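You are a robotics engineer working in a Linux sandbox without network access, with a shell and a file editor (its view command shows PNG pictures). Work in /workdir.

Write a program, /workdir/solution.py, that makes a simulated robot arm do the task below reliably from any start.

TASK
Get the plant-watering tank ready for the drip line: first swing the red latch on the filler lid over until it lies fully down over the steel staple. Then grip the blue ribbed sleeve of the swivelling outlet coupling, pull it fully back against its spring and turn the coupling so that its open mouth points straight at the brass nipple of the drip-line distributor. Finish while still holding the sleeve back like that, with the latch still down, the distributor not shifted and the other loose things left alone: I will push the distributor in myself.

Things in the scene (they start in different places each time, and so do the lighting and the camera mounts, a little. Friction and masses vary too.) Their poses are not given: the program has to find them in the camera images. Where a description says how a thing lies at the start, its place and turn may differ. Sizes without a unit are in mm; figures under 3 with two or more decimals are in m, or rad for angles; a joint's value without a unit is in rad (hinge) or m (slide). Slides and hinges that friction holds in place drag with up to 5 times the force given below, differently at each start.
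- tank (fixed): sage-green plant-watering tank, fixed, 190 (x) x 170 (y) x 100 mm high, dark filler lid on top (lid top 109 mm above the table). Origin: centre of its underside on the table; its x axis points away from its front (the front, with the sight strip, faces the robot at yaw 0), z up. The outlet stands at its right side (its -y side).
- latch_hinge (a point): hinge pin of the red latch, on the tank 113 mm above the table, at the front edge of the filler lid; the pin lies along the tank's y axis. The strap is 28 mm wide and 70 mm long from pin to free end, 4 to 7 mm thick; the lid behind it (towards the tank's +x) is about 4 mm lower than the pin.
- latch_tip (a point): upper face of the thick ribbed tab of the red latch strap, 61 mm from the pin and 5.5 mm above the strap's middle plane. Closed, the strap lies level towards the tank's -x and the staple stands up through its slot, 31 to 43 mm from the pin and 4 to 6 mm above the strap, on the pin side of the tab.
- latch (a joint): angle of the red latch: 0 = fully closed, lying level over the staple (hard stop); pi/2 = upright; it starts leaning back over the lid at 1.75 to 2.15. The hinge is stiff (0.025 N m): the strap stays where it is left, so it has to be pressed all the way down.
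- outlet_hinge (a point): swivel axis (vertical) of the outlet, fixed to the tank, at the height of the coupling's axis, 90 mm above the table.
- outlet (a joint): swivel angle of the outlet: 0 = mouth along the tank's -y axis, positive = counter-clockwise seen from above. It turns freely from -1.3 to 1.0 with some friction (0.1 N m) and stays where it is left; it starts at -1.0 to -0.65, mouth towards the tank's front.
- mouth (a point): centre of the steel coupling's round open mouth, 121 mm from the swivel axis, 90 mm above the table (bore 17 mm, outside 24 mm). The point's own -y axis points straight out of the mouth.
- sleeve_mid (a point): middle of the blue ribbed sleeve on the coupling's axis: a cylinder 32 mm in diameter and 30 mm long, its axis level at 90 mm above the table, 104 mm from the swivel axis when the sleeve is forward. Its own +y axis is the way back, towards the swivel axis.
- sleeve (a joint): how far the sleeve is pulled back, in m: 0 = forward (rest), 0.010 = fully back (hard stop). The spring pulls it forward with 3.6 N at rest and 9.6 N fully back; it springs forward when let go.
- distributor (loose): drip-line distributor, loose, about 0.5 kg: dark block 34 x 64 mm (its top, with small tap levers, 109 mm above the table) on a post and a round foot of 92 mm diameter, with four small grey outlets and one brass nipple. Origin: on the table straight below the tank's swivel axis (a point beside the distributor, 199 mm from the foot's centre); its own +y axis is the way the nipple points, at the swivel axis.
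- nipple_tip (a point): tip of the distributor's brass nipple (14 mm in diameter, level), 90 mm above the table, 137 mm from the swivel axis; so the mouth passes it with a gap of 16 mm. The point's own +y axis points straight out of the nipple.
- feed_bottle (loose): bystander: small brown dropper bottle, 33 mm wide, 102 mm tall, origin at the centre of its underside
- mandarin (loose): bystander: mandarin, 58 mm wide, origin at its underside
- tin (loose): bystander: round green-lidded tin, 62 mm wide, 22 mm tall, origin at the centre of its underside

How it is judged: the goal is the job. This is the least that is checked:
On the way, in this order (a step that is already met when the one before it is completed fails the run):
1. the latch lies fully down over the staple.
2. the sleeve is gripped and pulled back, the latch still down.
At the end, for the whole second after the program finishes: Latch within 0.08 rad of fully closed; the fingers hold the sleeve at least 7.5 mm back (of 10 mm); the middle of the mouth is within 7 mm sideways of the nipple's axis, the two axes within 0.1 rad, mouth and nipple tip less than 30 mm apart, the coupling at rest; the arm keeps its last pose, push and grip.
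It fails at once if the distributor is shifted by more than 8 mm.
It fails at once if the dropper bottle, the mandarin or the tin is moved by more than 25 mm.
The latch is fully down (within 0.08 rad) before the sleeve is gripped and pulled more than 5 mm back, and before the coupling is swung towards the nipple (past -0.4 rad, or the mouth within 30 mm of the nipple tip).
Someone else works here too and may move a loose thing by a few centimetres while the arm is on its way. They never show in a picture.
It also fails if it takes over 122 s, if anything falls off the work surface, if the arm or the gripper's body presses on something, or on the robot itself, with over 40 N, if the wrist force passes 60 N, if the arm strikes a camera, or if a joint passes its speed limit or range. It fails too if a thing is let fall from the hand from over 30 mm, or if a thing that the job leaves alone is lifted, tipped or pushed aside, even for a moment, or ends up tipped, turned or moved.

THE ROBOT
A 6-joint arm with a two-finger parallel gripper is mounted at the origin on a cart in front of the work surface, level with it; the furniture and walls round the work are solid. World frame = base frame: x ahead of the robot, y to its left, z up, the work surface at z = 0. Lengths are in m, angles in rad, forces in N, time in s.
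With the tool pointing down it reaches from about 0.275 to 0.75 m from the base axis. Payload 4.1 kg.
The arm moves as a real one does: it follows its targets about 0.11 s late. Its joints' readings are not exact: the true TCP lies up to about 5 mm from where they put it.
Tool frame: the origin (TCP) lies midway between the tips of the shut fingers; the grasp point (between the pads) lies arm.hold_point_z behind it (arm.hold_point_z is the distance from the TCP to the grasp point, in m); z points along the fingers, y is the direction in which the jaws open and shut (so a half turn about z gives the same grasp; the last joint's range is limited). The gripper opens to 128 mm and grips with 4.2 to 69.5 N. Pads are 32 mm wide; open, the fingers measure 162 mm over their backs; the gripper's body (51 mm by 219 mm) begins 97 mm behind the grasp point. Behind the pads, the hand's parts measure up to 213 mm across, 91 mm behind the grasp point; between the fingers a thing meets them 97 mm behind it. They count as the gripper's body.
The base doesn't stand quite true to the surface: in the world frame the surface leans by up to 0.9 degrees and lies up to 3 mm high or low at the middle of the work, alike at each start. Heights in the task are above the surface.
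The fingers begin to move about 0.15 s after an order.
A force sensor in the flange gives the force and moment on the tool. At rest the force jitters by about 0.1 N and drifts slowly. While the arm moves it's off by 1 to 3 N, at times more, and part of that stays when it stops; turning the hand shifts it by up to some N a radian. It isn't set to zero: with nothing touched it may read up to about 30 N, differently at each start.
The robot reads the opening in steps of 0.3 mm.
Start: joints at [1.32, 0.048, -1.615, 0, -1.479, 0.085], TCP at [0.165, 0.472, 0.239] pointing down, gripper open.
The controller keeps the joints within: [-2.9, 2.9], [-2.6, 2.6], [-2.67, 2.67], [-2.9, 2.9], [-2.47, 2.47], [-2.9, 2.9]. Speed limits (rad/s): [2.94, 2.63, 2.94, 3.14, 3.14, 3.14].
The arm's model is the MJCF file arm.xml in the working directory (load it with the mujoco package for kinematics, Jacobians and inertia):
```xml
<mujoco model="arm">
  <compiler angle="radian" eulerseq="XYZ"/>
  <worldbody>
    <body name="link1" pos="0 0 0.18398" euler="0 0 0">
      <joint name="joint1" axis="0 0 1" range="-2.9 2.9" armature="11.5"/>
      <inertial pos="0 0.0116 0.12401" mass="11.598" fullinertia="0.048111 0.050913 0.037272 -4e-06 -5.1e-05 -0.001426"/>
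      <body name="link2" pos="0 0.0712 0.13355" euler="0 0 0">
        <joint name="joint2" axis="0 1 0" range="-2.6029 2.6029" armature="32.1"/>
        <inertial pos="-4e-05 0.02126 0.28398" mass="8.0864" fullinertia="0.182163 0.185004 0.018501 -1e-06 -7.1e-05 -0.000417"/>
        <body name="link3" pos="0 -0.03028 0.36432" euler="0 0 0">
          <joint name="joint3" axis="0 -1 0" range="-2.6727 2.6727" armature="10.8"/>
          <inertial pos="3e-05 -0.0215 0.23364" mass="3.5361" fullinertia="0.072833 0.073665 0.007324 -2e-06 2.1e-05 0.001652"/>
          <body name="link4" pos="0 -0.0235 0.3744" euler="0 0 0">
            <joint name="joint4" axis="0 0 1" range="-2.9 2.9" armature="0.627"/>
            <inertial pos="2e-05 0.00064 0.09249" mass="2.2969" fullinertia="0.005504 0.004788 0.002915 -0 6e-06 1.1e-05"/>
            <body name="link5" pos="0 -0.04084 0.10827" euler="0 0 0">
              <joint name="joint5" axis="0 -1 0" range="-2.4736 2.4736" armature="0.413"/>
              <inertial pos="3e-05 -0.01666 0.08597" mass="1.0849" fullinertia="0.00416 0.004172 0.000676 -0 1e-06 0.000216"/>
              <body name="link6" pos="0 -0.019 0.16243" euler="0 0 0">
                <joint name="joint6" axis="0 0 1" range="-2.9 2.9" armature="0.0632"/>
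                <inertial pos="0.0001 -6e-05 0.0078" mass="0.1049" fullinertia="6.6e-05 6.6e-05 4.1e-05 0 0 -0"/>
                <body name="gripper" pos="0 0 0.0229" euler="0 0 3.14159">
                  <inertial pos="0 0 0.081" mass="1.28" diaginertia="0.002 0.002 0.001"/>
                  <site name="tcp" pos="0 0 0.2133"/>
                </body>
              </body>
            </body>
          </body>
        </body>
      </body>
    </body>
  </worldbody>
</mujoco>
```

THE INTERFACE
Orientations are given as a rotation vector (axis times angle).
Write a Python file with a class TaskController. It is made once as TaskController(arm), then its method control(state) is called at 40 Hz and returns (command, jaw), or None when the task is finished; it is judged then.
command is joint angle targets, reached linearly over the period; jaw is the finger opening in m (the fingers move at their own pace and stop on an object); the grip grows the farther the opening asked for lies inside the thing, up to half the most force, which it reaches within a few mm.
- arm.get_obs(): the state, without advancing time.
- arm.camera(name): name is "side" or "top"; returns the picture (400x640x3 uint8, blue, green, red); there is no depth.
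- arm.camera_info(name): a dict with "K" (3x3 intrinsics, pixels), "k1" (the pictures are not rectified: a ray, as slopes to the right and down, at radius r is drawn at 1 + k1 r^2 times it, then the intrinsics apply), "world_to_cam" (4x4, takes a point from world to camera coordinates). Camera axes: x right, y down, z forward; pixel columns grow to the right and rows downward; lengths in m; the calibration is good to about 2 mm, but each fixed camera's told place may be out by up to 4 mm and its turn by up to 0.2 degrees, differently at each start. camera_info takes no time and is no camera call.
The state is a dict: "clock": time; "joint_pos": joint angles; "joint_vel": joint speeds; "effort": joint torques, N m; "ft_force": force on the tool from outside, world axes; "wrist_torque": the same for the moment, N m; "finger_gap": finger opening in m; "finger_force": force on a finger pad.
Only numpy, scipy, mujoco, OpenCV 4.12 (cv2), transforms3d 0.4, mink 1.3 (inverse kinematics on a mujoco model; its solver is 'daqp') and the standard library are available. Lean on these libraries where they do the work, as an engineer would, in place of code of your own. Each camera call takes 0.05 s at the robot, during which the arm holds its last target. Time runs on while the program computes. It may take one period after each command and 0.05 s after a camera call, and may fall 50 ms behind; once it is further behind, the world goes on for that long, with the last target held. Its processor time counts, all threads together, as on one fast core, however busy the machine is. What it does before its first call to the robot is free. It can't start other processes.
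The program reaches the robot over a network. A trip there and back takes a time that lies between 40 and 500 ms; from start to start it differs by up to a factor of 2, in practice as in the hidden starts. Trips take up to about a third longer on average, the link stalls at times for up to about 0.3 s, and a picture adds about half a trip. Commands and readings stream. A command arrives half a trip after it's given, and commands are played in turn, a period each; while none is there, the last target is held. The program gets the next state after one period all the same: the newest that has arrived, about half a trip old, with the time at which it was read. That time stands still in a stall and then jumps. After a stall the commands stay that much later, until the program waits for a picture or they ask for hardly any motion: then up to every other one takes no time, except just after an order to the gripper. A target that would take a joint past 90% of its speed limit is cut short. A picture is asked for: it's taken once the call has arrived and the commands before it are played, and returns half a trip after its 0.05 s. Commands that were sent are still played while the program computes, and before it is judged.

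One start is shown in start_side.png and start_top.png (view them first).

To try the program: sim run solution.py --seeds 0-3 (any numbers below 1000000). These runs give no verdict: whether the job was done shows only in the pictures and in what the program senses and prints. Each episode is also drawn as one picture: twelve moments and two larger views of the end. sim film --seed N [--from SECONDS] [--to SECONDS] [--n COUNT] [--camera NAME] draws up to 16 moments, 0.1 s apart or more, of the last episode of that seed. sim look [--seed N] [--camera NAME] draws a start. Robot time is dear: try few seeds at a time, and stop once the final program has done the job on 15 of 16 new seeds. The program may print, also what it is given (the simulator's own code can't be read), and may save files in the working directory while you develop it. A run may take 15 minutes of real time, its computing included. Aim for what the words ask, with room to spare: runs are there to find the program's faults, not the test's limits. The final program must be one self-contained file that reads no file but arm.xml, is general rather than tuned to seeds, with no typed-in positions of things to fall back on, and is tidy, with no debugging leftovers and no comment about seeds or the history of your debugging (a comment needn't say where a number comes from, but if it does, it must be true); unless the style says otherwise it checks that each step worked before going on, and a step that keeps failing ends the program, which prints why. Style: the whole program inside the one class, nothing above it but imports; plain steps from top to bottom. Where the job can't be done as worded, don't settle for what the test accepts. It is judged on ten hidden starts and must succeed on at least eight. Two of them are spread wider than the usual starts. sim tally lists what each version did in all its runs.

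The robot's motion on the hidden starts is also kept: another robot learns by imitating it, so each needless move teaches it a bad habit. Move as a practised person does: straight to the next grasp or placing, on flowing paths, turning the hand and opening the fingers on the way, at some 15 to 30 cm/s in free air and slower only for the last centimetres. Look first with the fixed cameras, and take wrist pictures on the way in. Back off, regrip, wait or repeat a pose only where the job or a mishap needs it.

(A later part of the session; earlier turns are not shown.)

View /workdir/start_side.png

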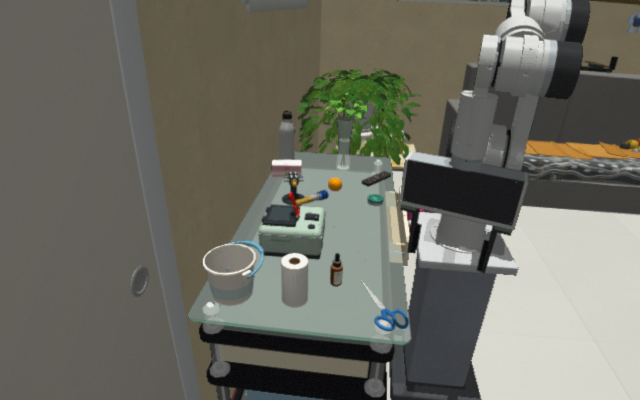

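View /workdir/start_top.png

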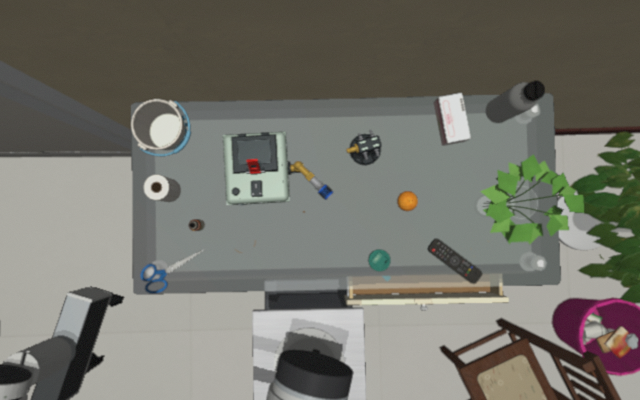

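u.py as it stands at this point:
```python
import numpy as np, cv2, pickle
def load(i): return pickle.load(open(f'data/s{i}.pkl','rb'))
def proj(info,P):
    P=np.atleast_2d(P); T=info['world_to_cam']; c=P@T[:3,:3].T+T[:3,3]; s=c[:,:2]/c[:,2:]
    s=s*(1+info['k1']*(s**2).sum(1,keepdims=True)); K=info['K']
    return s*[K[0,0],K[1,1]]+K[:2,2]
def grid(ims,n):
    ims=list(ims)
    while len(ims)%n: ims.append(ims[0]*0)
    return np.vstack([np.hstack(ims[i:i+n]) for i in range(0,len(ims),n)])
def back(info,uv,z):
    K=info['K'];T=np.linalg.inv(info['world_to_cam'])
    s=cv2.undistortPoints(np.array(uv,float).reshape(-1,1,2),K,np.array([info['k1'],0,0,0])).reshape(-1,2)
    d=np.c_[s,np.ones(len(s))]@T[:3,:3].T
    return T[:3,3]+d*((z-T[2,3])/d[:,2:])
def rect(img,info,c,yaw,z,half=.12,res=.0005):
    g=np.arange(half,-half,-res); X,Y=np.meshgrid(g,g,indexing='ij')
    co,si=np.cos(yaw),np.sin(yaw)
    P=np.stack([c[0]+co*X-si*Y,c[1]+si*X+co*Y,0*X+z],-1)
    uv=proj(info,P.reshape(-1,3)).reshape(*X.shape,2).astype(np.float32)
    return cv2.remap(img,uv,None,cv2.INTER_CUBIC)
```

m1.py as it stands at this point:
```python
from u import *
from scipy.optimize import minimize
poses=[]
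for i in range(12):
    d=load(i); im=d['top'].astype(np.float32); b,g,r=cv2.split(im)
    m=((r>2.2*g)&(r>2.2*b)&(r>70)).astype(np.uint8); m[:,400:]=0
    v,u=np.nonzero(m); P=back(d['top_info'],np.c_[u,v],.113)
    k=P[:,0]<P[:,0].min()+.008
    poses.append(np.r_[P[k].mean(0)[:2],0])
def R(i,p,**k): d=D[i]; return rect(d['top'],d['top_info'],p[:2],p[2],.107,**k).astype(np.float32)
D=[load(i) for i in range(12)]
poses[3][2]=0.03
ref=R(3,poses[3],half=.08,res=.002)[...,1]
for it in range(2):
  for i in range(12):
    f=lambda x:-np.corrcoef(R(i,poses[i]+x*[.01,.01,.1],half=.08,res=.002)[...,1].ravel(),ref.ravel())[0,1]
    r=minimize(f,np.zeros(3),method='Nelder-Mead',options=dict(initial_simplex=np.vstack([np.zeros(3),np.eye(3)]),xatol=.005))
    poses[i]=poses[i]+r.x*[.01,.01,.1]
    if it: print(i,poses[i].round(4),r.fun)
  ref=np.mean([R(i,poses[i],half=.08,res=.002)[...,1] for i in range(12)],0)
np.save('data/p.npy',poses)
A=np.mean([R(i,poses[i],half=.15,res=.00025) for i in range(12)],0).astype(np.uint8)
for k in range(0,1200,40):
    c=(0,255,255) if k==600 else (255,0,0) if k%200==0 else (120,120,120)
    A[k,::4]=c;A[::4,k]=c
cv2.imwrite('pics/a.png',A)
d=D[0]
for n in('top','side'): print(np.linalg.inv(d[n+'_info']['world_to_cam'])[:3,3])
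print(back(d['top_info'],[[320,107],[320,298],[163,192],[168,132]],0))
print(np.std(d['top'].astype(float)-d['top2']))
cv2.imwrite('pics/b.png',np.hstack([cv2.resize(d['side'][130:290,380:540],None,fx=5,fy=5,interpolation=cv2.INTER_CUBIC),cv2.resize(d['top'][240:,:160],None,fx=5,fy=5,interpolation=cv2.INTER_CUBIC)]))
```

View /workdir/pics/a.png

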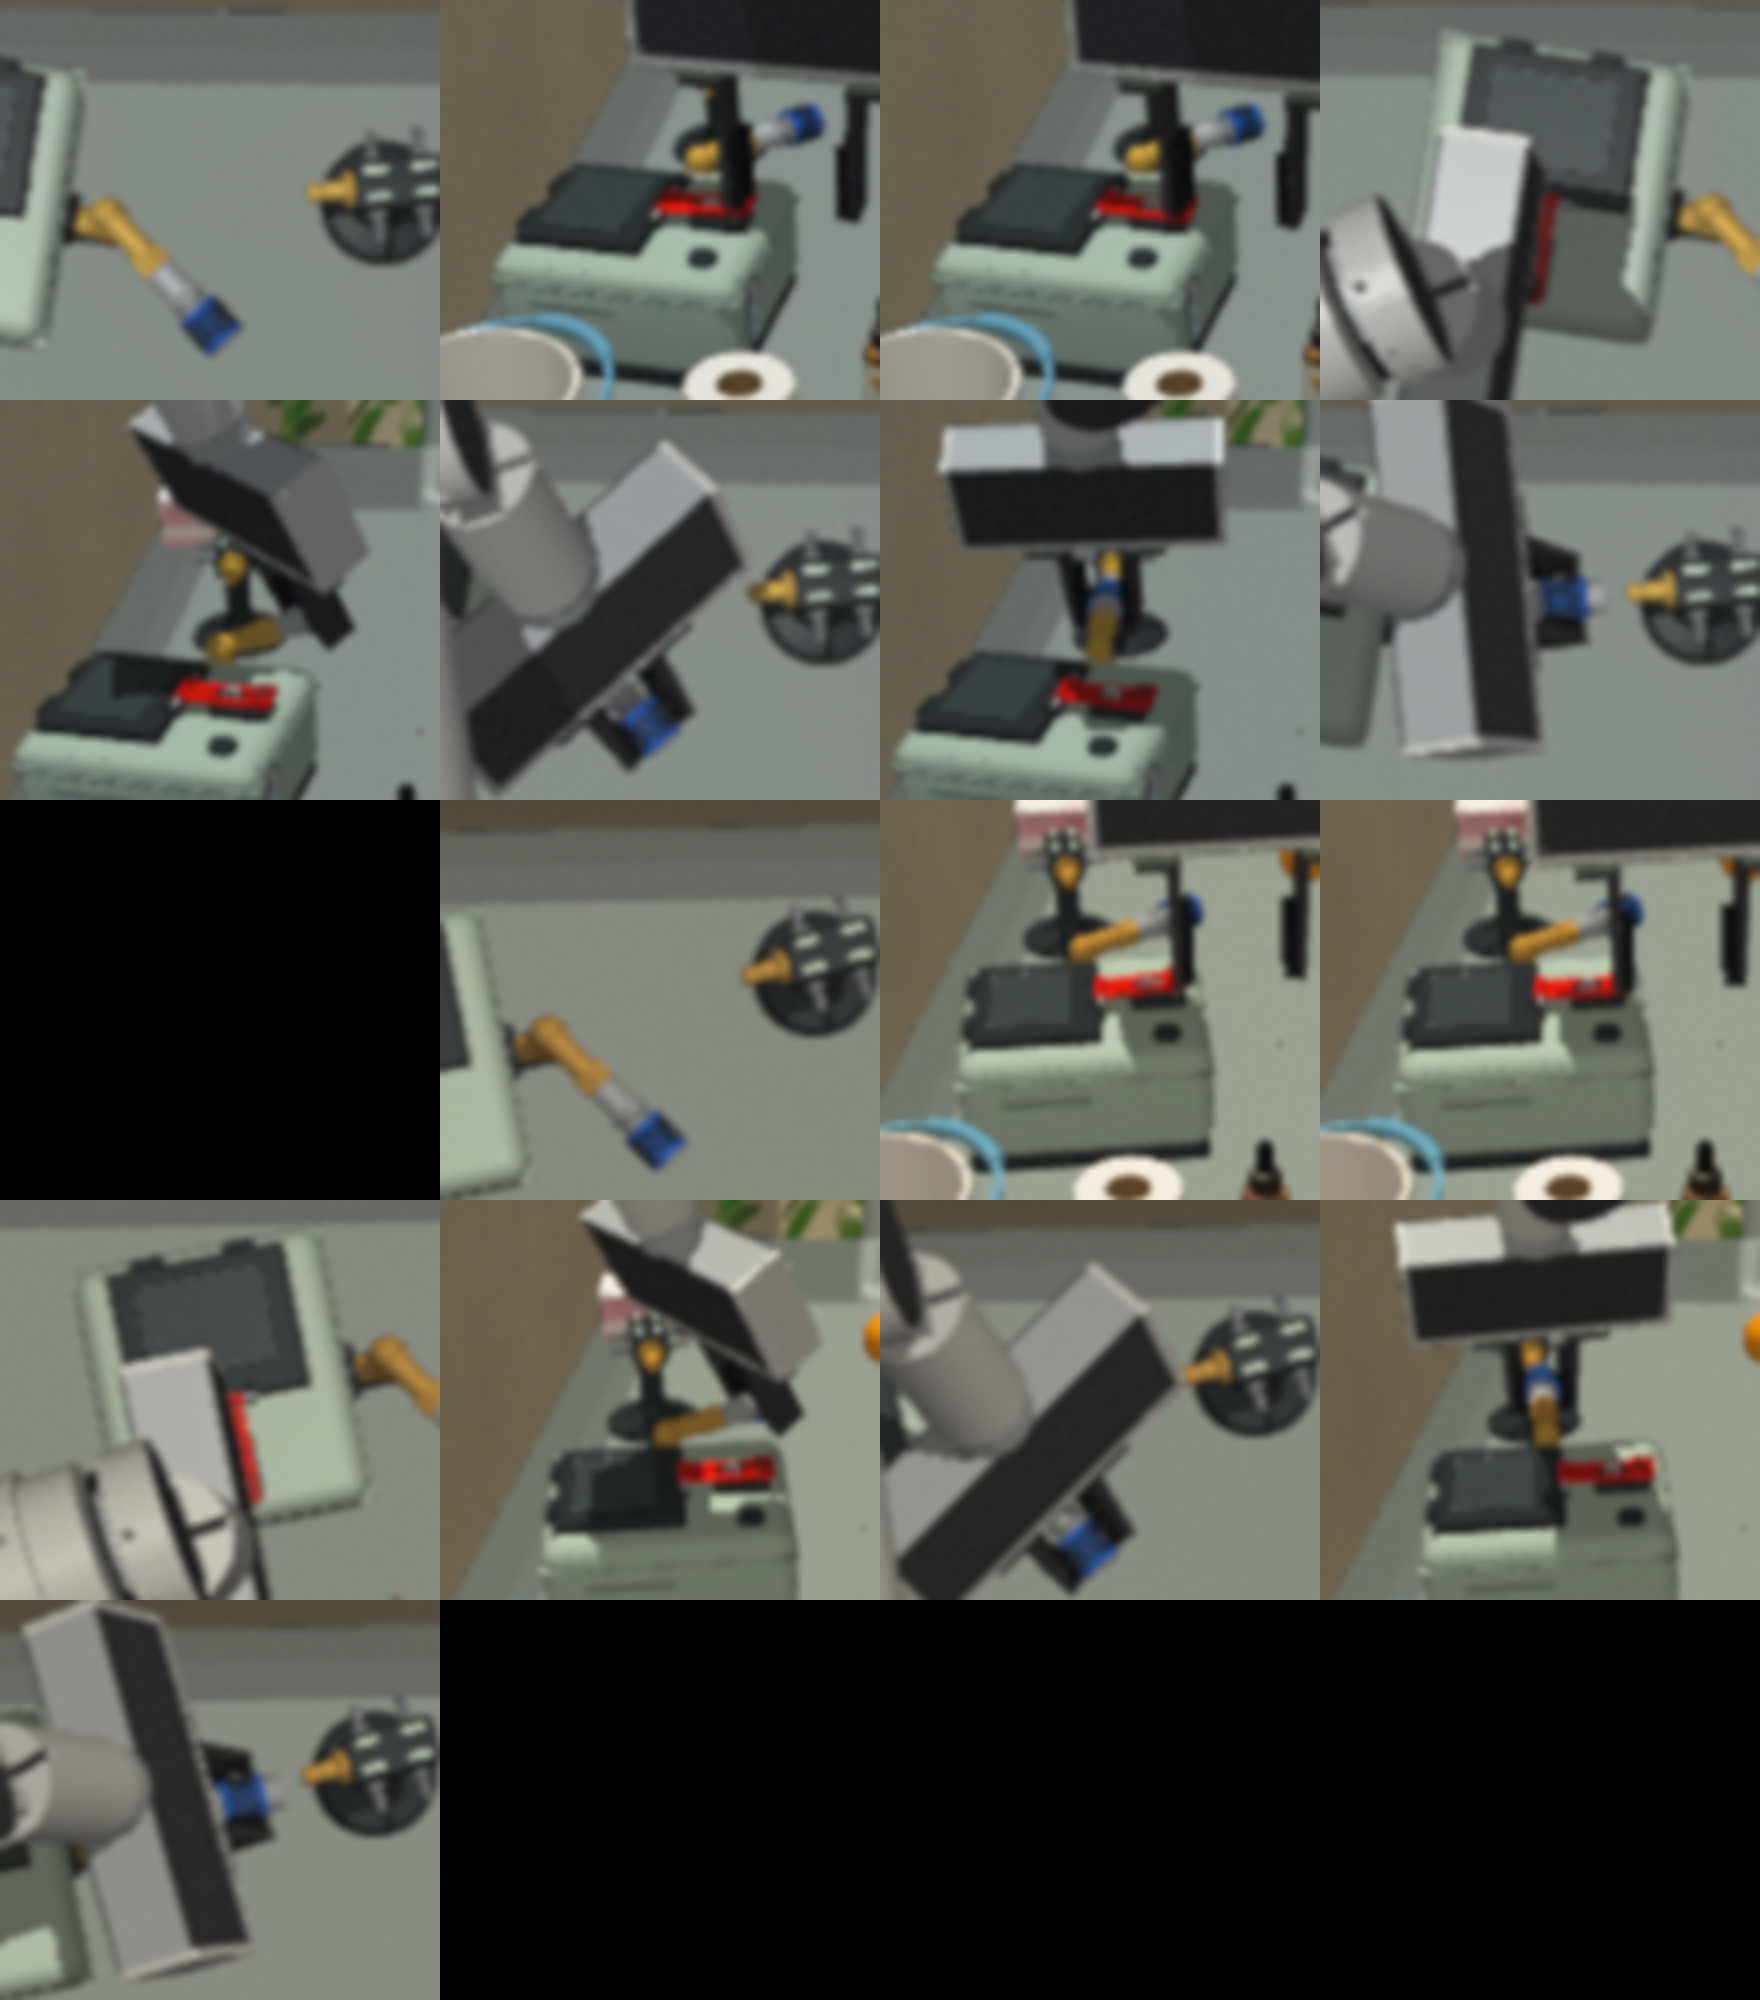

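```bash
cd /workdir; cat >> u.py <<'E'
import mujoco
_m=mujoco.MjModel.from_xml_path('arm.xml');_d=mujoco.MjData(_m)
def fk(q):
    _d.qpos[:]=q; mujoco.mj_kinematics(_m,_d); return _d.site_xpos[0].copy(),_d.site_xmat[0].reshape(3,3).copy()
E
cat > m3.py <<'E'
from u import *
ims=[];df=[]
for s in (0,1):
    d=pickle.load(open(f'data/r{s}.pkl','rb'))
    for tag,n,im,info in d['pics']:
        if n=='top' and tag in('grip','end'):
            st=[l[1] for l in d['log'] if l[0]==tag][-1]; p,R=fk(st['joint_pos']); print(st['joint_pos'].round(2))
            Z,Y=np.meshgrid(np.arange(-.25,-.05,.00025*1.25),np.arange(-.15,.15,.00025*1.25),indexing='ij')
            P=np.stack([0*Z-.0255,Y,Z],-1)@R.T+p
            A=cv2.remap(im,proj(info,P.reshape(-1,3)).reshape(*Z.shape,2).astype(np.float32),None,cv2.INTER_CUBIC)
            A[::32,::4]=(0,200,0);A[::4,::32]=(0,200,0);A[::160,::2]=(0,255,255);A[::2,::160]=(0,255,255)
            ims.append(A)
    D=cv2.absdiff(d['pics'][0][2],d['pics'][-1][2]); df.append(cv2.resize(D,ims[0].shape[1::-1]))
cv2.imwrite('pics/a.png',grid(ims+df,2))
E
python m3.py
```

View /workdir/pics/a.png

```text
[ 0.17  0.58 -1.41 -0.23 -1.53 -0.51]
[ 0.23  0.46 -1.6  -0.47 -1.19 -1.23]
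[ 0.15  0.56 -1.43 -0.25 -1.52 -0.55]
[ 0.19  0.42 -1.66 -0.5  -1.1  -1.39]
```

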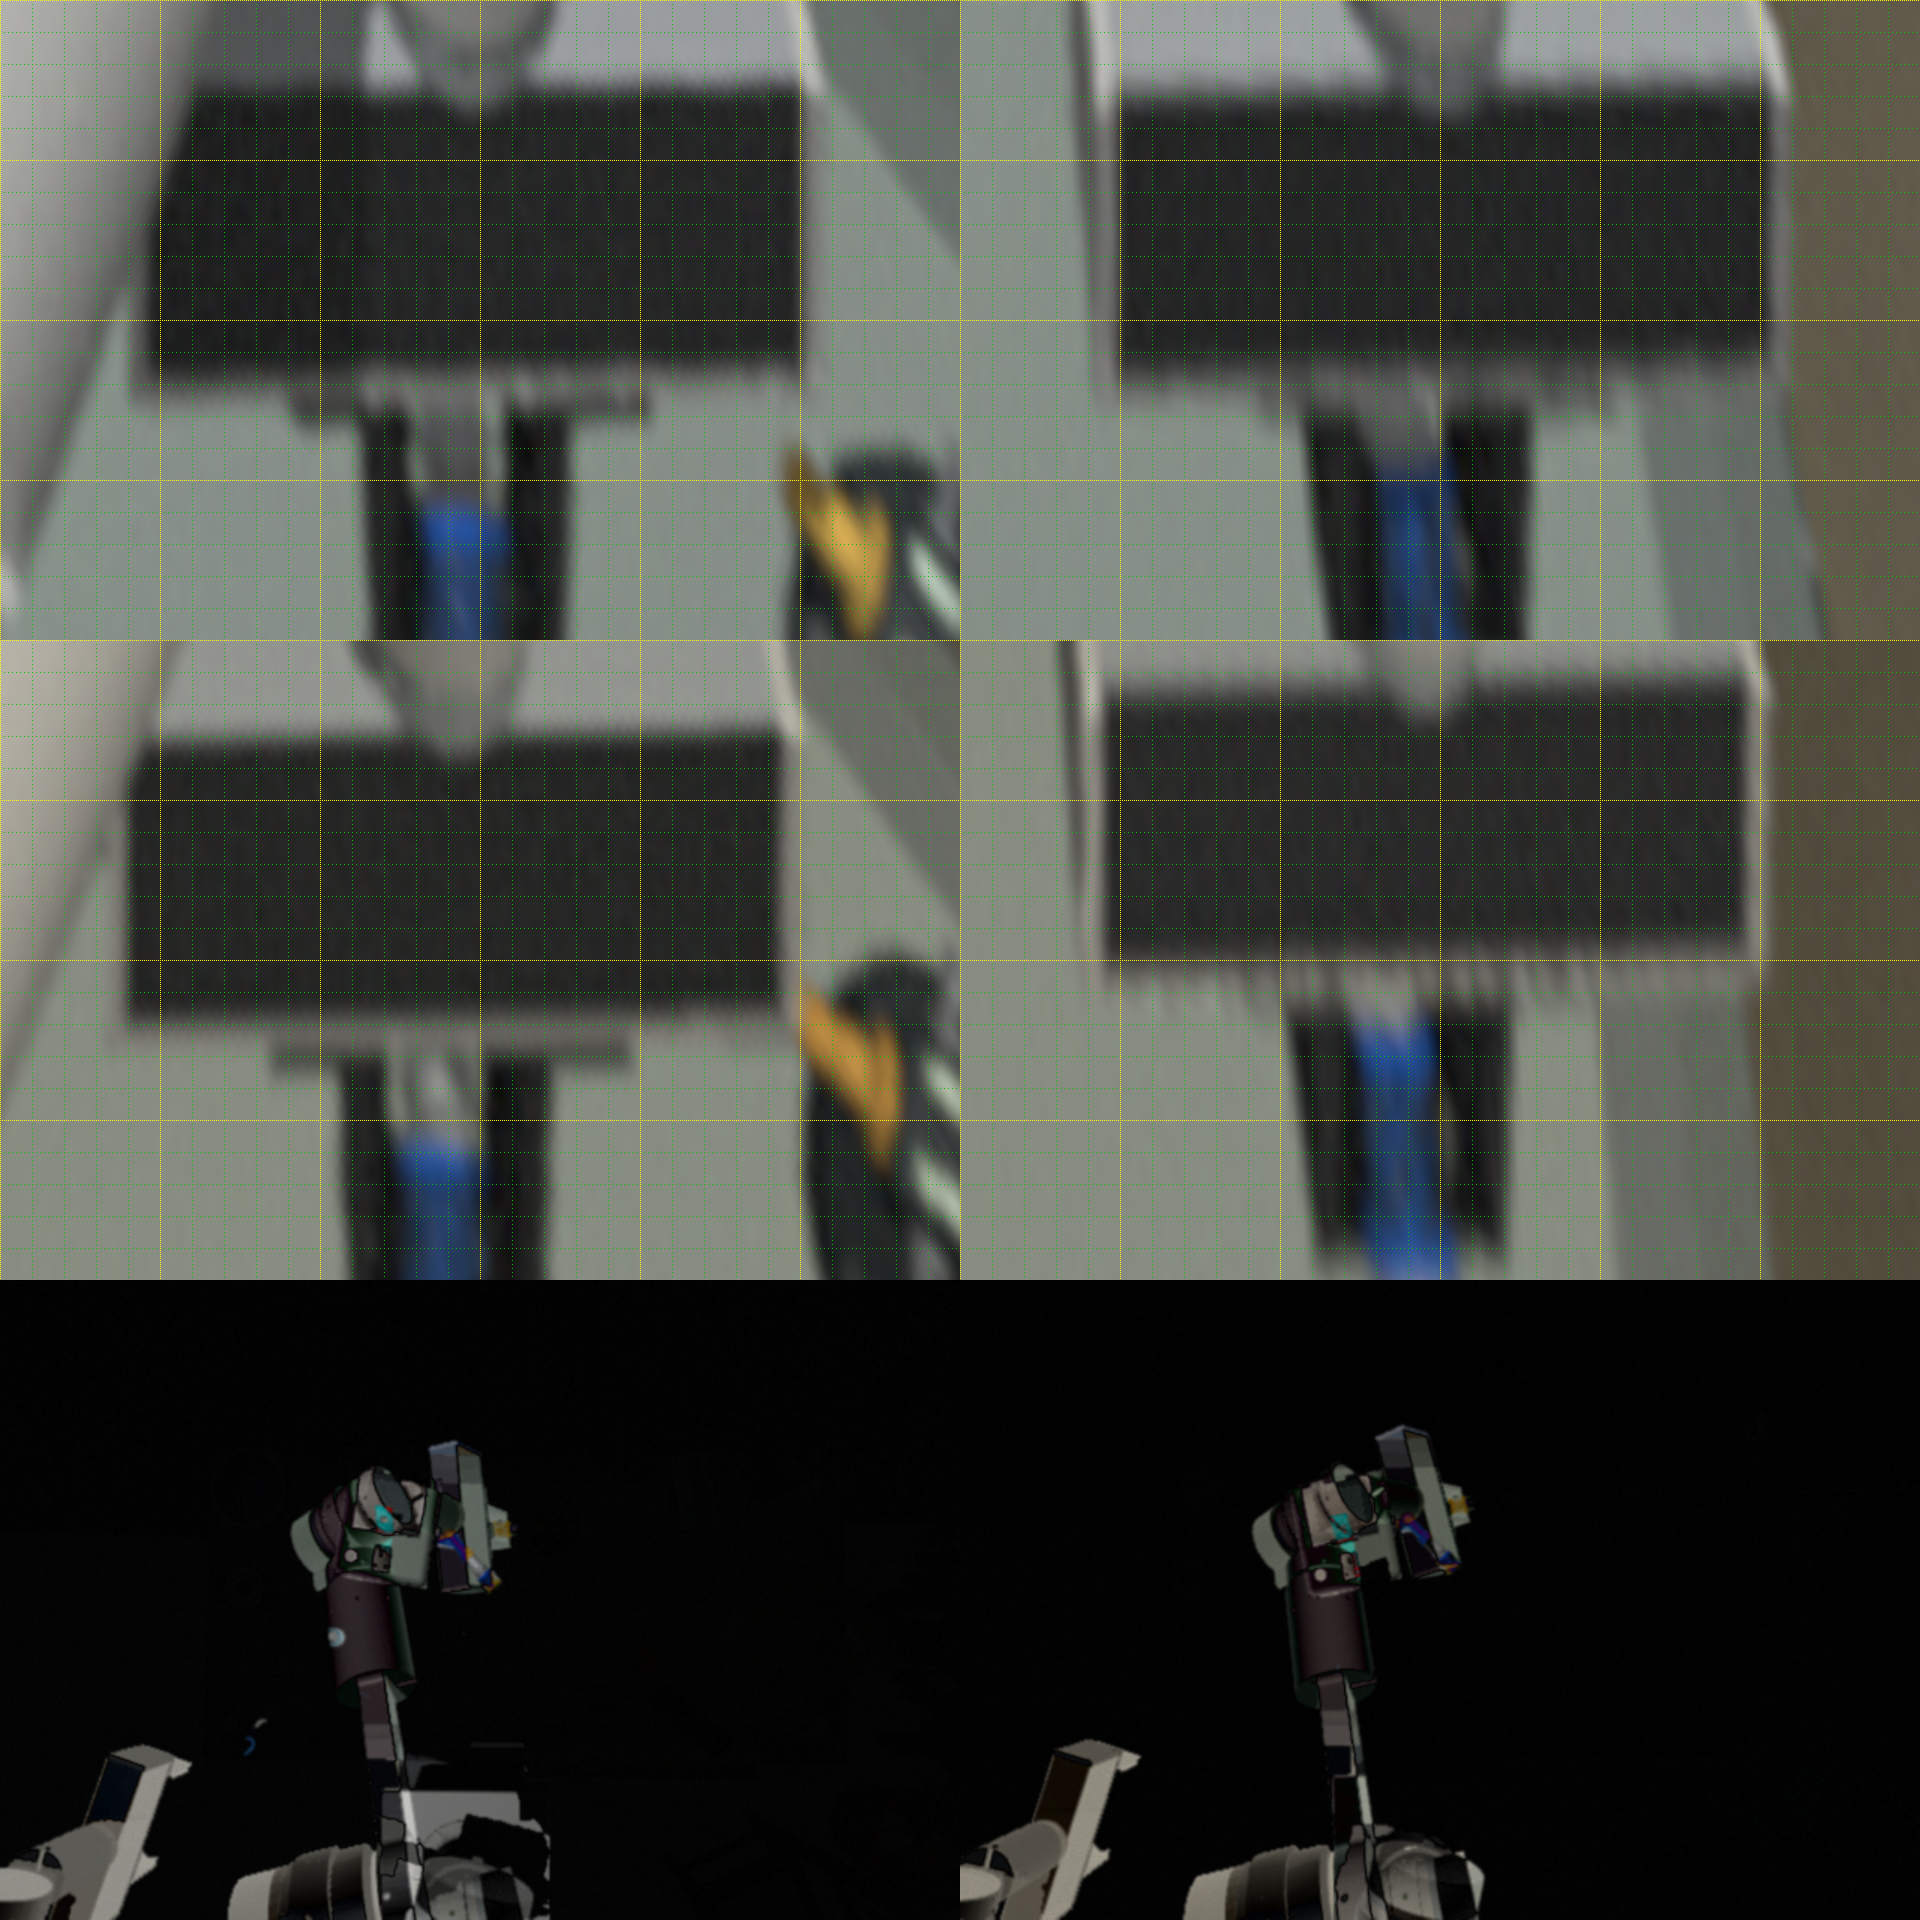

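```bash
cd /workdir; cat > solution.py <<'E'
import cv2
import mink
import mujoco
import numpy as np
from scipy.ndimage import gaussian_filter1d
from scipy.optimize import minimize
from scipy.spatial.transform import Rotation


class TaskController:
    """Closes the tank's latch, then holds the sleeve back and aims the coupling at the nipple.

    A pose is [x, y, z, heading, lean, opening]: the TCP, the level direction square to the
    jaws, how far the fingers slant from straight down towards it, and the finger opening.
    A bearing is a level direction from the swivel axis, as an angle from the world's x axis.
    """

    class Failure(Exception):
        """A step that cannot be completed."""

    PERIOD = 0.025
    TRIES = 3

    # The tank's parts, from the point of the table below the middle of the lid's front edge.
    PIN = np.array([0.0015, 0.0, 0.113])
    SWIVEL = np.array([0.016, -0.1145, 0.090])

    LATCH_OPENING = 0.070
    LATCH_FORCE = 8.0
    LATCH_TOLERANCE = 0.07

    SLEEVE_RADIUS = 0.104  # from the swivel axis to the middle of the sleeve at rest
    SLEEVE_LENGTH = 0.030
    SLEEVE_WIDTH = 0.032
    SLEEVE_STROKE = 0.010
    MOUTH_RADIUS = 0.121
    SLEEVE_OPENING = 0.066
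    SLEEVE_GRIP = 0.020
    LEAN = 0.46  # keeps the sleeve and the nipple in the top camera's sight
    PULL_FORCE = 16.0  # well above the spring's force, so that the sleeve rests on its stop
    ARM_GIVE = 0.00024  # m/N, level, at the fingers
    AIM_TOLERANCE = 0.02

    def __init__(self, arm):
        self.arm = arm
        model = mujoco.MjModel.from_xml_path("arm.xml")
        self.commanded = mink.Configuration(model)
        self.measured = mink.Configuration(model)
        self.tcp_task = mink.FrameTask("tcp", "site", position_cost=1.0, orientation_cost=1.0)
        self.steps = self.job()

    def control(self, state):
        self.state = state
        try:
            return next(self.steps, None)
        except self.Failure as why:
            print(f"Stopped: {why}.")
            return None

    # ---------------------------------------------------------------- the job

    def job(self):
        self.commanded.update(self.state["joint_pos"])
        tcp, axes = self.tool()
        self.pose = np.r_[tcp, np.arctan2(-axes[0, 1], axes[1, 1]), 0.0, self.state["finger_gap"]]

        view = self.look("top")
        self.pin, self.swivel, self.tank_yaw = self.find_tank(view)
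        overhang = self.find_latch_overhang(view)
        self.bearing, _ = self.find_sleeve(view)
        self.nipple = self.find_nipple(view)
        if self.nipple is None:
            raise self.Failure("the distributor's nipple is not in sight")

        for _ in range(self.TRIES):
            yield from self.sweep_latch(overhang)
            if (yield from self.press_latch()):
                break
            yield from self.glide([(self.latch_pose(-0.070, 0.100), 0.15)])
        else:
            raise self.Failure("the latch would not go down")

        way_in = [(self.latch_pose(-0.070, 0.050), 0.15)]
        for _ in range(self.TRIES):
            if ((yield from self.grip_sleeve(way_in))
                    and (yield from self.pull_sleeve())
                    and (yield from self.aim_coupling())):
                print("Ready: latch down, sleeve held back, mouth pointing at the nipple.")
                return
            yield from self.release_sleeve()
            self.bearing, _ = self.find_sleeve(self.look("top"))
            way_in = []
        raise self.Failure("the sleeve could not be held back")

    def sweep_latch(self, overhang):
        """Hooks the far finger behind the strap and draws it over until it is nearly level."""
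        behind = overhang + 0.018
        legs = [(self.latch_pose(behind, 0.100), 0.30),
                (self.latch_pose(behind, 0.045), 0.18),
                (self.latch_pose(0.0, 0.048), 0.12)]
        for angle, radius in (1.2, 0.054), (0.9, 0.058), (0.6, 0.064), (0.3, 0.070):
            legs.append((self.latch_pose(-radius * np.cos(angle), radius * np.sin(angle) + 0.004), 0.10))
        legs.append((self.latch_pose(-0.070, 0.0145), 0.05))
        yield from self.glide(legs)

    def press_latch(self):
        """Presses on the tab until the stop is felt; tells whether the strap then lies level."""
        start, free = self.pose[2], self.state["ft_force"][2]
        for _ in self.ticks(8.0):
            height = self.tool()[0][2]
            if height < start + 0.003 and self.state["ft_force"][2] - free > self.LATCH_FORCE:
                angle = self.find_latch_angle(self.look("side"))
                print(f"Latch pressed, seen at {angle:.2f} rad.")
                return angle < self.LATCH_TOLERANCE
            if height < self.pin[2] - 0.003:
                break
            # The target stays close to the last reading, which caps the force however late that is.
            self.pose[2] = max(self.pose[2] - 0.004 * self.PERIOD, min(height, start) - 0.0018)
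            yield self.command(self.pose)
        print("The latch's stop was not felt.")
        return False

    def grip_sleeve(self, way_in):
        """Straddles the sleeve, centres the hand on it and shuts the fingers; tells whether they hold it."""
        self.pivot, self.radius = self.swivel.copy(), self.SLEEVE_RADIUS
        yield from self.glide(way_in + [(self.sleeve_pose(self.SLEEVE_OPENING, 0.070), 0.25),
                                        (self.sleeve_pose(self.SLEEVE_OPENING, 0.030), 0.18),
                                        (self.sleeve_pose(self.SLEEVE_OPENING), 0.10)])

        # The swivel is where the camera sees the axis, the pivot where the arm's readings put it.
        view = self.look("top")
        self.pivot = self.swivel - self.find_hand_offset(view)
        self.free_force = self.state["ft_force"].copy()
        # The hand may hide part of the nipple here, so only a clear change counts as a move.
        nipple = self.find_nipple(view)
        if nipple is not None and np.linalg.norm(nipple[0] - self.nipple[0]) > 0.010:
            self.nipple = nipple

        self.pose[5] = self.SLEEVE_GRIP
        yield from self.glide([(self.sleeve_pose(self.SLEEVE_GRIP), 0.08)], blend=0.04)
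        return (yield from self.wait_until(self.holds_sleeve, 2.0, "The fingers missed the sleeve."))

    def pull_sleeve(self):
        """Draws the sleeve back; tells whether it came the whole way and rests on its stop."""
        start = self.tool()[0]
        self.radius -= self.SLEEVE_STROKE + self.PULL_FORCE * self.ARM_GIVE
        yield from self.glide([(self.sleeve_pose(self.SLEEVE_GRIP), 0.03)], blend=0.06)

        def fully_back():
            travel = (start - self.tool()[0]) @ self.along(self.bearing)
            return travel > 0.85 * self.SLEEVE_STROKE and self.load()[0] > 0.6 * self.PULL_FORCE

        return (yield from self.wait_until(fully_back, 2.0, "The sleeve did not come back to its stop."))

    def aim_coupling(self):
        """Turns the mouth to the nipple; tells whether the sleeve is still held back there."""
        turn = self.bearing_of(self.nipple[0]) - self.bearing
        for _ in range(self.TRIES + 1):
            if np.linalg.norm(self.nipple[0] - self.swivel) < self.MOUTH_RADIUS + 0.005:
                raise self.Failure("the distributor stands in the coupling's way")
            yield from self.swing(turn)

            view = self.look("top")
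            bearing, pulled = self.find_sleeve(view)
            self.nipple = self.find_nipple(view) or self.nipple
            tip, axis = self.nipple
            turn = self.bearing_of(tip) - bearing
            print(f"Sleeve seen {pulled * 1000:.1f} mm back, aim off by {turn:.3f} rad.")
            if pulled < 0.8 * self.SLEEVE_STROKE or not self.holds_sleeve():
                return False
            if abs(turn) < self.AIM_TOLERANCE:
                if abs(axis - bearing) > 0.1 or np.linalg.norm(tip - self.swivel) > self.MOUTH_RADIUS + 0.03:
                    raise self.Failure("the mouth points at the nipple, but the distributor stands out of line")
                return True
        raise self.Failure("the coupling would not line up with the nipple")

    def swing(self, turn):
        """Swings the held sleeve about the pivot, keeping the pull steady and yielding in height."""
        start, duration, clock = self.bearing, 0.5 + 1.5 * abs(turn), None
        for time in self.ticks(duration + 3.0):
            share = min(time / duration, 1.0)
            self.bearing = start + turn * share ** 2 * (3 - 2 * share)
            pull, _, lift = self.load()
            if time > duration + 0.4 and abs(pull - self.PULL_FORCE) < 3.0:
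                return
            if self.state["clock"] != clock:
                clock = self.state["clock"]
                self.radius += 1.2e-4 * (pull - self.PULL_FORCE) * self.PERIOD
                self.pivot[2] += 0.5e-4 * lift * self.PERIOD
            yield self.command(self.sleeve_pose(self.SLEEVE_GRIP))

    def release_sleeve(self):
        """Lets the sleeve forward, opens the fingers and lifts them clear."""
        self.radius = self.SLEEVE_RADIUS
        yield from self.glide([(self.sleeve_pose(self.SLEEVE_GRIP), 0.03)])
        yield from self.glide([(self.sleeve_pose(self.SLEEVE_OPENING), 0.03)])
        yield from self.glide([(self.sleeve_pose(self.SLEEVE_OPENING, 0.070), 0.15)])

    # ---------------------------------------------------------------- feeling

    def tool(self):
        """The TCP and the tool's axes, by the joint readings."""
        self.measured.update(self.state["joint_pos"])
        frame = self.measured.get_transform_frame_to_world("tcp", "site")
        return frame.translation(), frame.rotation().as_matrix()

    def load(self):
        """The sleeve's force on the hand: outwards, sideways, up."""
        return (self.state["ft_force"] - self.free_force) @ self.yawed(self.bearing)

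    def holds_sleeve(self):
        return abs(self.state["finger_gap"] - self.SLEEVE_WIDTH) < 0.004 and self.state["finger_force"] > 25.0

    # ---------------------------------------------------------------- moving

    def latch_pose(self, behind, above):
        """The pose with the lower edge of the far finger's pad so far behind and above the pin."""
        tcp = self.pin + self.yawed(self.tank_yaw) @ [behind - self.LATCH_OPENING / 2, 0.0, above]
        return np.r_[tcp, self.tank_yaw - np.pi / 2, 0.0, self.LATCH_OPENING]

    def sleeve_pose(self, opening, above=0.0):
        """The pose with the grasp point at the present bearing and radius from the pivot."""
        grasp = self.pivot + self.radius * self.along(self.bearing) + [0.0, 0.0, above]
        tcp = grasp + self.arm.hold_point_z * self.hand_axes(self.bearing, self.LEAN)[:, 2]
        return np.r_[tcp, self.bearing, self.LEAN, opening]

    def glide(self, legs, blend=0.11):
        """Flows through (pose, speed) legs, rounding the corners and easing in and out."""
        poses = np.array([self.pose] + [pose for pose, _ in legs])
        moves = np.diff(poses, axis=0)
        travel = np.linalg.norm(moves[:, :3], axis=1) / [speed for _, speed in legs]
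        turning = np.abs(moves[:, 3:5]).max(axis=1) / 1.2
        knots = np.r_[0.0, np.cumsum(np.maximum(travel, turning).clip(self.PERIOD))]
        times = np.arange(-3 * blend, knots[-1] + 3 * blend + self.PERIOD, self.PERIOD)
        path = np.column_stack([np.interp(times, knots, column) for column in poses.T])
        for pose in gaussian_filter1d(path, blend / self.PERIOD, axis=0, mode="nearest", truncate=3):
            yield self.command(pose)

    def wait_until(self, done, seconds, complaint):
        """Holds the pose until the readings confirm a step; tells whether they did."""
        for _ in self.ticks(seconds):
            if done():
                return True
            yield self.command(self.pose)
        print(complaint)
        return False

    def command(self, pose):
        self.pose = pose.copy()
        turn = mink.SO3.from_matrix(self.hand_axes(pose[3], pose[4]))
        self.tcp_task.set_target(mink.SE3.from_rotation_and_translation(turn, pose[:3]))
        for _ in range(3):
            step = mink.solve_ik(self.commanded, [self.tcp_task], 1.0, "daqp", damping=1e-6)
            self.commanded.integrate_inplace(step, 1.0)
        return self.commanded.q.copy(), float(pose[5])

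    def ticks(self, seconds):
        return np.arange(self.PERIOD, seconds, self.PERIOD)

    # ---------------------------------------------------------------- finding things

    def find_tank(self, view):
        """The latch's pin, the swivel and the tank's yaw, from the dark lid, staple plate and cap."""
        x, y = np.mgrid[-0.073:0.090:0.002, -0.073:0.074:0.002]
        lid = np.maximum(-x, abs(y) - 0.060)
        plate = np.maximum(abs(x + 0.045) - 0.022, abs(y) - 0.015)
        cap = np.hypot(x + 0.049, y - 0.055) - 0.011
        shade = np.clip(np.minimum.reduce([lid, plate, cap]) / 0.004, -1, 1)
        top = np.dstack([x, y, np.full_like(x, 0.107)])

        def place(fit):
            return top @ self.yawed(fit[2]).T + [fit[0], fit[1], 0.0]

        guesses = []
        for _, points in self.blobs(view, "red", self.PIN[2], 20, 400):
            foot = points[points[:, 0] < points[:, 0].min() + 0.008].mean(axis=0)
            guesses += [(foot[0], foot[1], yaw) for yaw in np.linspace(-0.9, 0.9, 13)]
        score, fit = self.match(view, view["green"], place, shade, guesses, [0.005, 0.005, 0.08])
        if score < 0.75:
            raise self.Failure("the tank is not in sight")
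        origin, axes = np.r_[fit[:2], 0.0], self.yawed(fit[2])
        return origin + axes @ self.PIN, origin + axes @ self.SWIVEL, fit[2]

    def find_latch_overhang(self, view):
        """How far the raised strap's free end reaches behind the pin."""
        blobs = self.blobs(view, "red", self.pin[2] + 0.062, 20, 400)
        _, points = min(blobs, key=lambda blob: np.linalg.norm(blob[0] - self.pin))
        return ((points - self.pin) @ self.along(self.tank_yaw)).max()

    def find_latch_angle(self, view):
        """The strap's angle, from the side: the slope of its near edge between the pin and the finger."""
        length, rise = np.mgrid[0.010:0.042:0.001, -0.006:0.0061:0.001]
        shade = np.clip(rise / 0.002, -1, 1)

        def place(fit):
            shift, angle = fit
            edge = np.dstack([-length, np.full_like(length, 0.014), rise + shift])
            return edge @ Rotation.from_euler("ZY", [self.tank_yaw, angle]).as_matrix().T + self.pin

        guesses = [(shift, angle) for shift in np.arange(-0.014, 0.015, 0.002) for angle in (0.0, 0.2, 0.4)]
        score, fit = self.match(view, view["red"], place, shade, guesses, [0.001, 0.05])
        return fit[1] if score > 0.6 else np.inf

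    def find_sleeve(self, view):
        """The sleeve's bearing, and how far its front end stands behind its place of rest."""
        centres = [centre for centre, _ in self.blobs(view, "blue", self.swivel[2], 30, 250)
                   if abs(np.linalg.norm(centre - self.swivel) - self.SLEEVE_RADIUS) < 0.025]
        if not centres:
            raise self.Failure("the blue sleeve is not in sight")
        bearing = self.bearing_of(centres[0])
        x, y = np.mgrid[-0.006:0.0061:0.001, -0.006:0.0061:0.001]
        front = np.dstack([x + self.SLEEVE_RADIUS + self.SLEEVE_LENGTH / 2, y,
                           np.full_like(x, self.SLEEVE_WIDTH / 2)])

        def place(fit):
            return (front - [fit[0], 0.0, 0.0]) @ self.yawed(bearing).T + self.swivel

        guesses = np.arange(-0.002, 0.015, 0.002)[:, None]
        _, fit = self.match(view, view["blueness"], place, np.clip(-x / 0.003, -1, 1), guesses, [0.001])
        return bearing, fit[0]

    def find_nipple(self, view):
        """The nipple's tip and the direction into it, or None: the brass with four tap levers behind it."""
        x, y = np.mgrid[0.017:0.073:0.0015, -0.015:0.0151:0.0015]
        levers = np.maximum(abs(abs(x - 0.0445) - 0.0165) - 0.0085, abs(abs(y) - 0.009) - 0.003)
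        shade = np.clip(-levers / 0.003, -1, 1)
        block = np.dstack([x, y, np.full_like(x, 0.019)])
        for centre, _ in self.blobs(view, "brass", self.swivel[2], 45, 160):
            if not 0.09 < np.linalg.norm(centre - self.swivel) < 0.23:
                continue
            guesses = self.bearing_of(centre) + np.linspace(-0.6, 0.6, 13)[:, None]
            score, (axis,) = self.match(view, view["green"], lambda fit: block @ self.yawed(fit[0]).T + centre,
                                        shade, guesses, [0.03])
            if score > 0.55:
                return centre - 0.0194 * self.along(axis), axis
        return None

    def find_hand_offset(self, view):
        """Where the camera sees the hand, less where the joints put it, from the end of its black face."""
        tcp, axes = self.tool()
        y, z = np.mgrid[0.072:0.109:0.001, -0.228:-0.110:0.002]
        shade = np.clip(np.maximum((y - 0.1025) / 0.002, (abs(z + 0.1695) - 0.0425) / 0.005), -1, 1)
        face = np.dstack([np.full_like(y, -0.0255), y, z]) @ axes.T + tcp
        # Capping the brightness keeps a light background from drawing the edges inwards.
        grey = np.minimum(view["green"], 2.5 * np.percentile(self.sample(view, view["green"], face), 20))
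        guesses = np.mgrid[-0.012:0.013:0.004, -0.012:0.013:0.004].reshape(2, -1).T
        score, fit = self.match(view, grey, lambda fit: face + np.r_[fit, 0.0], shade, guesses, [0.002, 0.002])
        return np.r_[fit, 0.0] if score > 0.75 and np.linalg.norm(fit) < 0.017 else np.zeros(3)

    # ---------------------------------------------------------------- pictures

    def look(self, camera):
        """A camera's calibration together with the colour layers of a fresh picture."""
        blue, green, red = cv2.split(self.arm.camera(camera).astype(np.float32))
        self.state = self.arm.get_obs()
        warmth = (red - blue) / (red + blue + 20)
        redness = (red - np.maximum(green, blue)) / (red + 20)
        return dict(self.arm.camera_info(camera), green=green, blueness=blue - red,
                    red=np.clip((redness - 0.25) / 0.3, 0, 1),
                    blue=np.clip((-warmth - 0.12) / 0.2, 0, 1),
                    brass=np.clip((warmth - 0.12) / 0.2, 0, 1))

    def blobs(self, view, colour, height, least, most):
        """(centre, points) of each patch of a colour with so many pixels, taken to lie at a height."""
        _, labels, stats, _ = cv2.connectedComponentsWithStats((view[colour] > 0.2).astype(np.uint8))
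        sizes = stats[:, cv2.CC_STAT_AREA]
        found = []
        for label in np.flatnonzero((sizes >= least) & (sizes <= most)):
            rows, columns = np.nonzero(labels == label)
            points = self.unproject(view, np.column_stack([columns, rows]), height)
            found.append((np.average(points, axis=0, weights=view[colour][rows, columns]), points))
        return found

    def match(self, view, layer, place, shade, guesses, steps):
        """(correlation, fit) of the fit for which the layer at place(fit) looks most like the shade."""
        if len(guesses) == 0:
            return 0.0, None
        shade = shade.astype(np.float32)

        def mismatch(fit):
            return -cv2.matchTemplate(self.sample(view, layer, place(fit)), shade, cv2.TM_CCOEFF_NORMED).item()

        start = np.array(min(guesses, key=mismatch))
        simplex = np.vstack([start, start + np.diag(steps)])
        best = minimize(mismatch, start, method="Nelder-Mead", options={"initial_simplex": simplex})
        return -best.fun, best.x

    @staticmethod
    def sample(view, layer, points):
        """The layer's values where a grid of world points is seen."""
        local = points @ view["world_to_cam"][:3, :3].T + view["world_to_cam"][:3, 3]
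        slopes = local[..., :2] / local[..., 2:]
        slopes *= 1 + view["k1"] * (slopes ** 2).sum(axis=-1, keepdims=True)
        pixels = slopes @ view["K"][:2, :2].T + view["K"][:2, 2]
        return cv2.remap(layer, pixels.astype(np.float32), None, cv2.INTER_LINEAR)

    @staticmethod
    def unproject(view, pixels, height):
        """The world points at a height that the pixels show."""
        slopes = cv2.undistortPoints(pixels[:, None].astype(float), view["K"], np.array([view["k1"], 0, 0, 0]))
        camera = np.linalg.inv(view["world_to_cam"])
        rays = np.column_stack([slopes[:, 0], np.ones(len(pixels))]) @ camera[:3, :3].T
        return camera[:3, 3] + rays * (height - camera[2, 3]) / rays[:, 2:]

    # ---------------------------------------------------------------- geometry

    def bearing_of(self, point):
        straight_out = self.tank_yaw - np.pi / 2
        x, y, _ = (point - self.swivel) @ self.yawed(straight_out)
        return straight_out + np.arctan2(y, x)

    @staticmethod
    def along(angle):
        return np.array([np.cos(angle), np.sin(angle), 0.0])

    @staticmethod
    def yawed(angle):
        return Rotation.from_euler("z", angle).as_matrix()

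    @staticmethod
    def hand_axes(heading, lean):
        return Rotation.from_euler("ZY", [heading, np.pi - lean]).as_matrix()
E
cat > off.py <<'E'
from u import *
import glob,time
from solution import TaskController as T
class A:
    hold_point_z=.0115
    def camera(s,n): return s.im
    def camera_info(s,n): return s.info
    def get_obs(s): return s.st
class C(T):
    def match(s,*a):
        r=super().match(*a); s.sc=round(r[0],2); return r
a=A(); c=C(a); a.st=None
def V(im,info): a.im,a.info=im,info; return c.look('')
def first(v):
    t=time.time()
    c.pin,c.swivel,c.tank_yaw=c.find_tank(v); s1=c.sc; b,p=c.find_sleeve(v); n=c.find_nipple(v)
    print('tank',s1,'over %.0f outlet %.2f pulled %.1f'%(c.find_latch_overhang(v)*1e3,b-c.tank_yaw+np.pi/2,p*1e3),'nip',c.sc,'%.1f skew %.3f'%(np.linalg.norm(n[0]-c.swivel)*1e3,n[1]-c.bearing_of(n[0])),'t %.2f'%(time.time()-t),[[len(p) for q,p in c.blobs(v,k,.09,15,900) if np.linalg.norm(q-c.swivel)<.2] for k in('red','blue','brass')])
if __name__=='__main__':
  for i in range(12):
    d=load(i); first(V(d['top'],d['top_info'])); print('   open latch',c.find_latch_angle(V(d['side'],d['side_info'])),c.sc)
  for s in (0,1):
    d=pickle.load(open(f'data/r{s}.pkl','rb'))
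    for tag,n,im,info in d['pics']:
        if tag=='': first(V(im,info)); continue
        a.st=[l[1] for l in d['log'] if l[0]==tag][-1]; v=V(im,info)
        if n=='side': print(tag,'latch',c.find_latch_angle(v),c.sc)
        elif tag!='press': print(tag,c.find_hand_offset(v)*1e3,c.sc,c.find_sleeve(v),c.find_nipple(v),c.sc)
E
python off.py
```

```text
tank 0.96 over 31 outlet -0.68 pulled -1.2 nip 0.86 136.9 skew 0.008 t 0.10 [[184], [110], [194, 84, 221]]
   open latch inf 0.57
tank 0.97 over 32 outlet -0.99 pulled -1.4 nip 0.86 137.3 skew -0.002 t 0.11 [[192], [108], [90, 220, 209]]
   open latch 1.9545939484480193 0.95
tank 0.95 over 25 outlet -0.78 pulled -0.7 nip 0.9 136.6 skew -0.002 t 0.11 [[129], [104], [141, 202, 77]]
   open latch 1.9279778949856594 0.96
tank 0.94 over 35 outlet -0.96 pulled -1.4 nip 0.84 137.5 skew 0.015 t 0.10 [[180], [106], [197, 76, 197]]
   open latch 1.950478678667789 0.96
tank 0.96 over 39 outlet -0.81 pulled -0.6 nip 0.86 136.6 skew 0.016 t 0.09 [[203], [113], [216, 208, 80]]
   open latch 2.2216204545364255 0.95
tank 0.96 over 19 outlet -0.64 pulled -0.3 nip 0.88 136.7 skew -0.002 t 0.11 [[122], [105], [129, 211, 80]]
   open latch 1.869317058706657 0.95
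tank 0.95 over 34 outlet -0.94 pulled -1.2 nip 0.9 136.9 skew -0.005 t 0.09 [[160], [99], [179, 192, 62]]
   open latch 2.114740781090222 0.97
tank 0.96 over 37 outlet -0.83 pulled -1.6 nip 0.9 137.0 skew -0.002 t 0.10 [[209], [118], [89, 223, 218]]
   open latch 2.1004550933837898 0.97
tank 0.95 over 21 outlet -0.83 pulled -1.1 nip 0.88 137.4 skew 0.006 t 0.10 [[131], [103], [83, 211, 150]]
   open latch 1.8721742438496862 0.91
tank 0.93 over 19 outlet -0.83 pulled -0.7 nip 0.85 137.4 skew -0.001 t 0.10 [[98], [105], [82, 215, 111]]
   open latch inf 0.09
tank 0.97 over 28 outlet -0.66 pulled -1.7 nip 0.88 136.6 skew -0.007 t 0.10 [[147], [89], [83, 161, 204]]
   open latch 1.9487963259794316 0.95
tank 0.95 over 41 outlet -0.78 pulled 0.6 nip 0.82 136.5 skew -0.018 t 0.09 [[186], [114], [201, 217, 82]]
   open latch 2.2606339216232305 0.82
tank 0.96 over 31 outlet -0.68 pulled -1.2 nip 0.86 136.9 skew 0.008 t 0.10 [[184], [110], [194, 84, 221]]
go latch 0.001720333099365235 0.97
press latch -0.06645379066467286 0.98
grip latch -0.04841865301132203 0.98
grip [2.59241486 4.32923889 0.        ] 1.0 (np.float64(-2.4142572293667603), np.float64(-0.00125)) (array([ 0.61195891, -0.10763719,  0.09      ]), np.float64(-1.4671604013149957)) 0.77
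end latch -0.052400832623243326 0.96
end [1.63381577 4.26462555 0.        ] 0.99 (np.float64(-1.4629483609917928), np.float64(0.010062499999999999)) (array([ 0.61194135, -0.1063661 ,  0.09      ]), np.float64(-1.4686060234648748)) 0.86
tank 0.97 over 32 outlet -0.99 pulled -1.4 nip 0.86 137.3 skew -0.002 t 0.12 [[192], [108], [90, 220, 209]]
go latch 0.0022951915860176097 0.98
press latch -0.12668747628049462 0.97
grip latch -0.10425592958927156 0.97
grip [-2.91183472  8.99966431  0.        ] 1.0 (np.float64(-2.4482335114703053), np.float64(-0.0011875000000000002)) (array([ 0.62931604, -0.12134757,  0.09      ]), np.float64(-1.319377375958211)) 0.85
end latch -0.0889290042221546 0.99
end [-4.4732666   9.16131592  0.        ] 0.99 (np.float64(-1.3491729839274778), np.float64(0.009312500000000001)) (array([ 0.62929232, -0.12108198,  0.09      ]), np.float64(-1.3208046639844817)) 0.86
```

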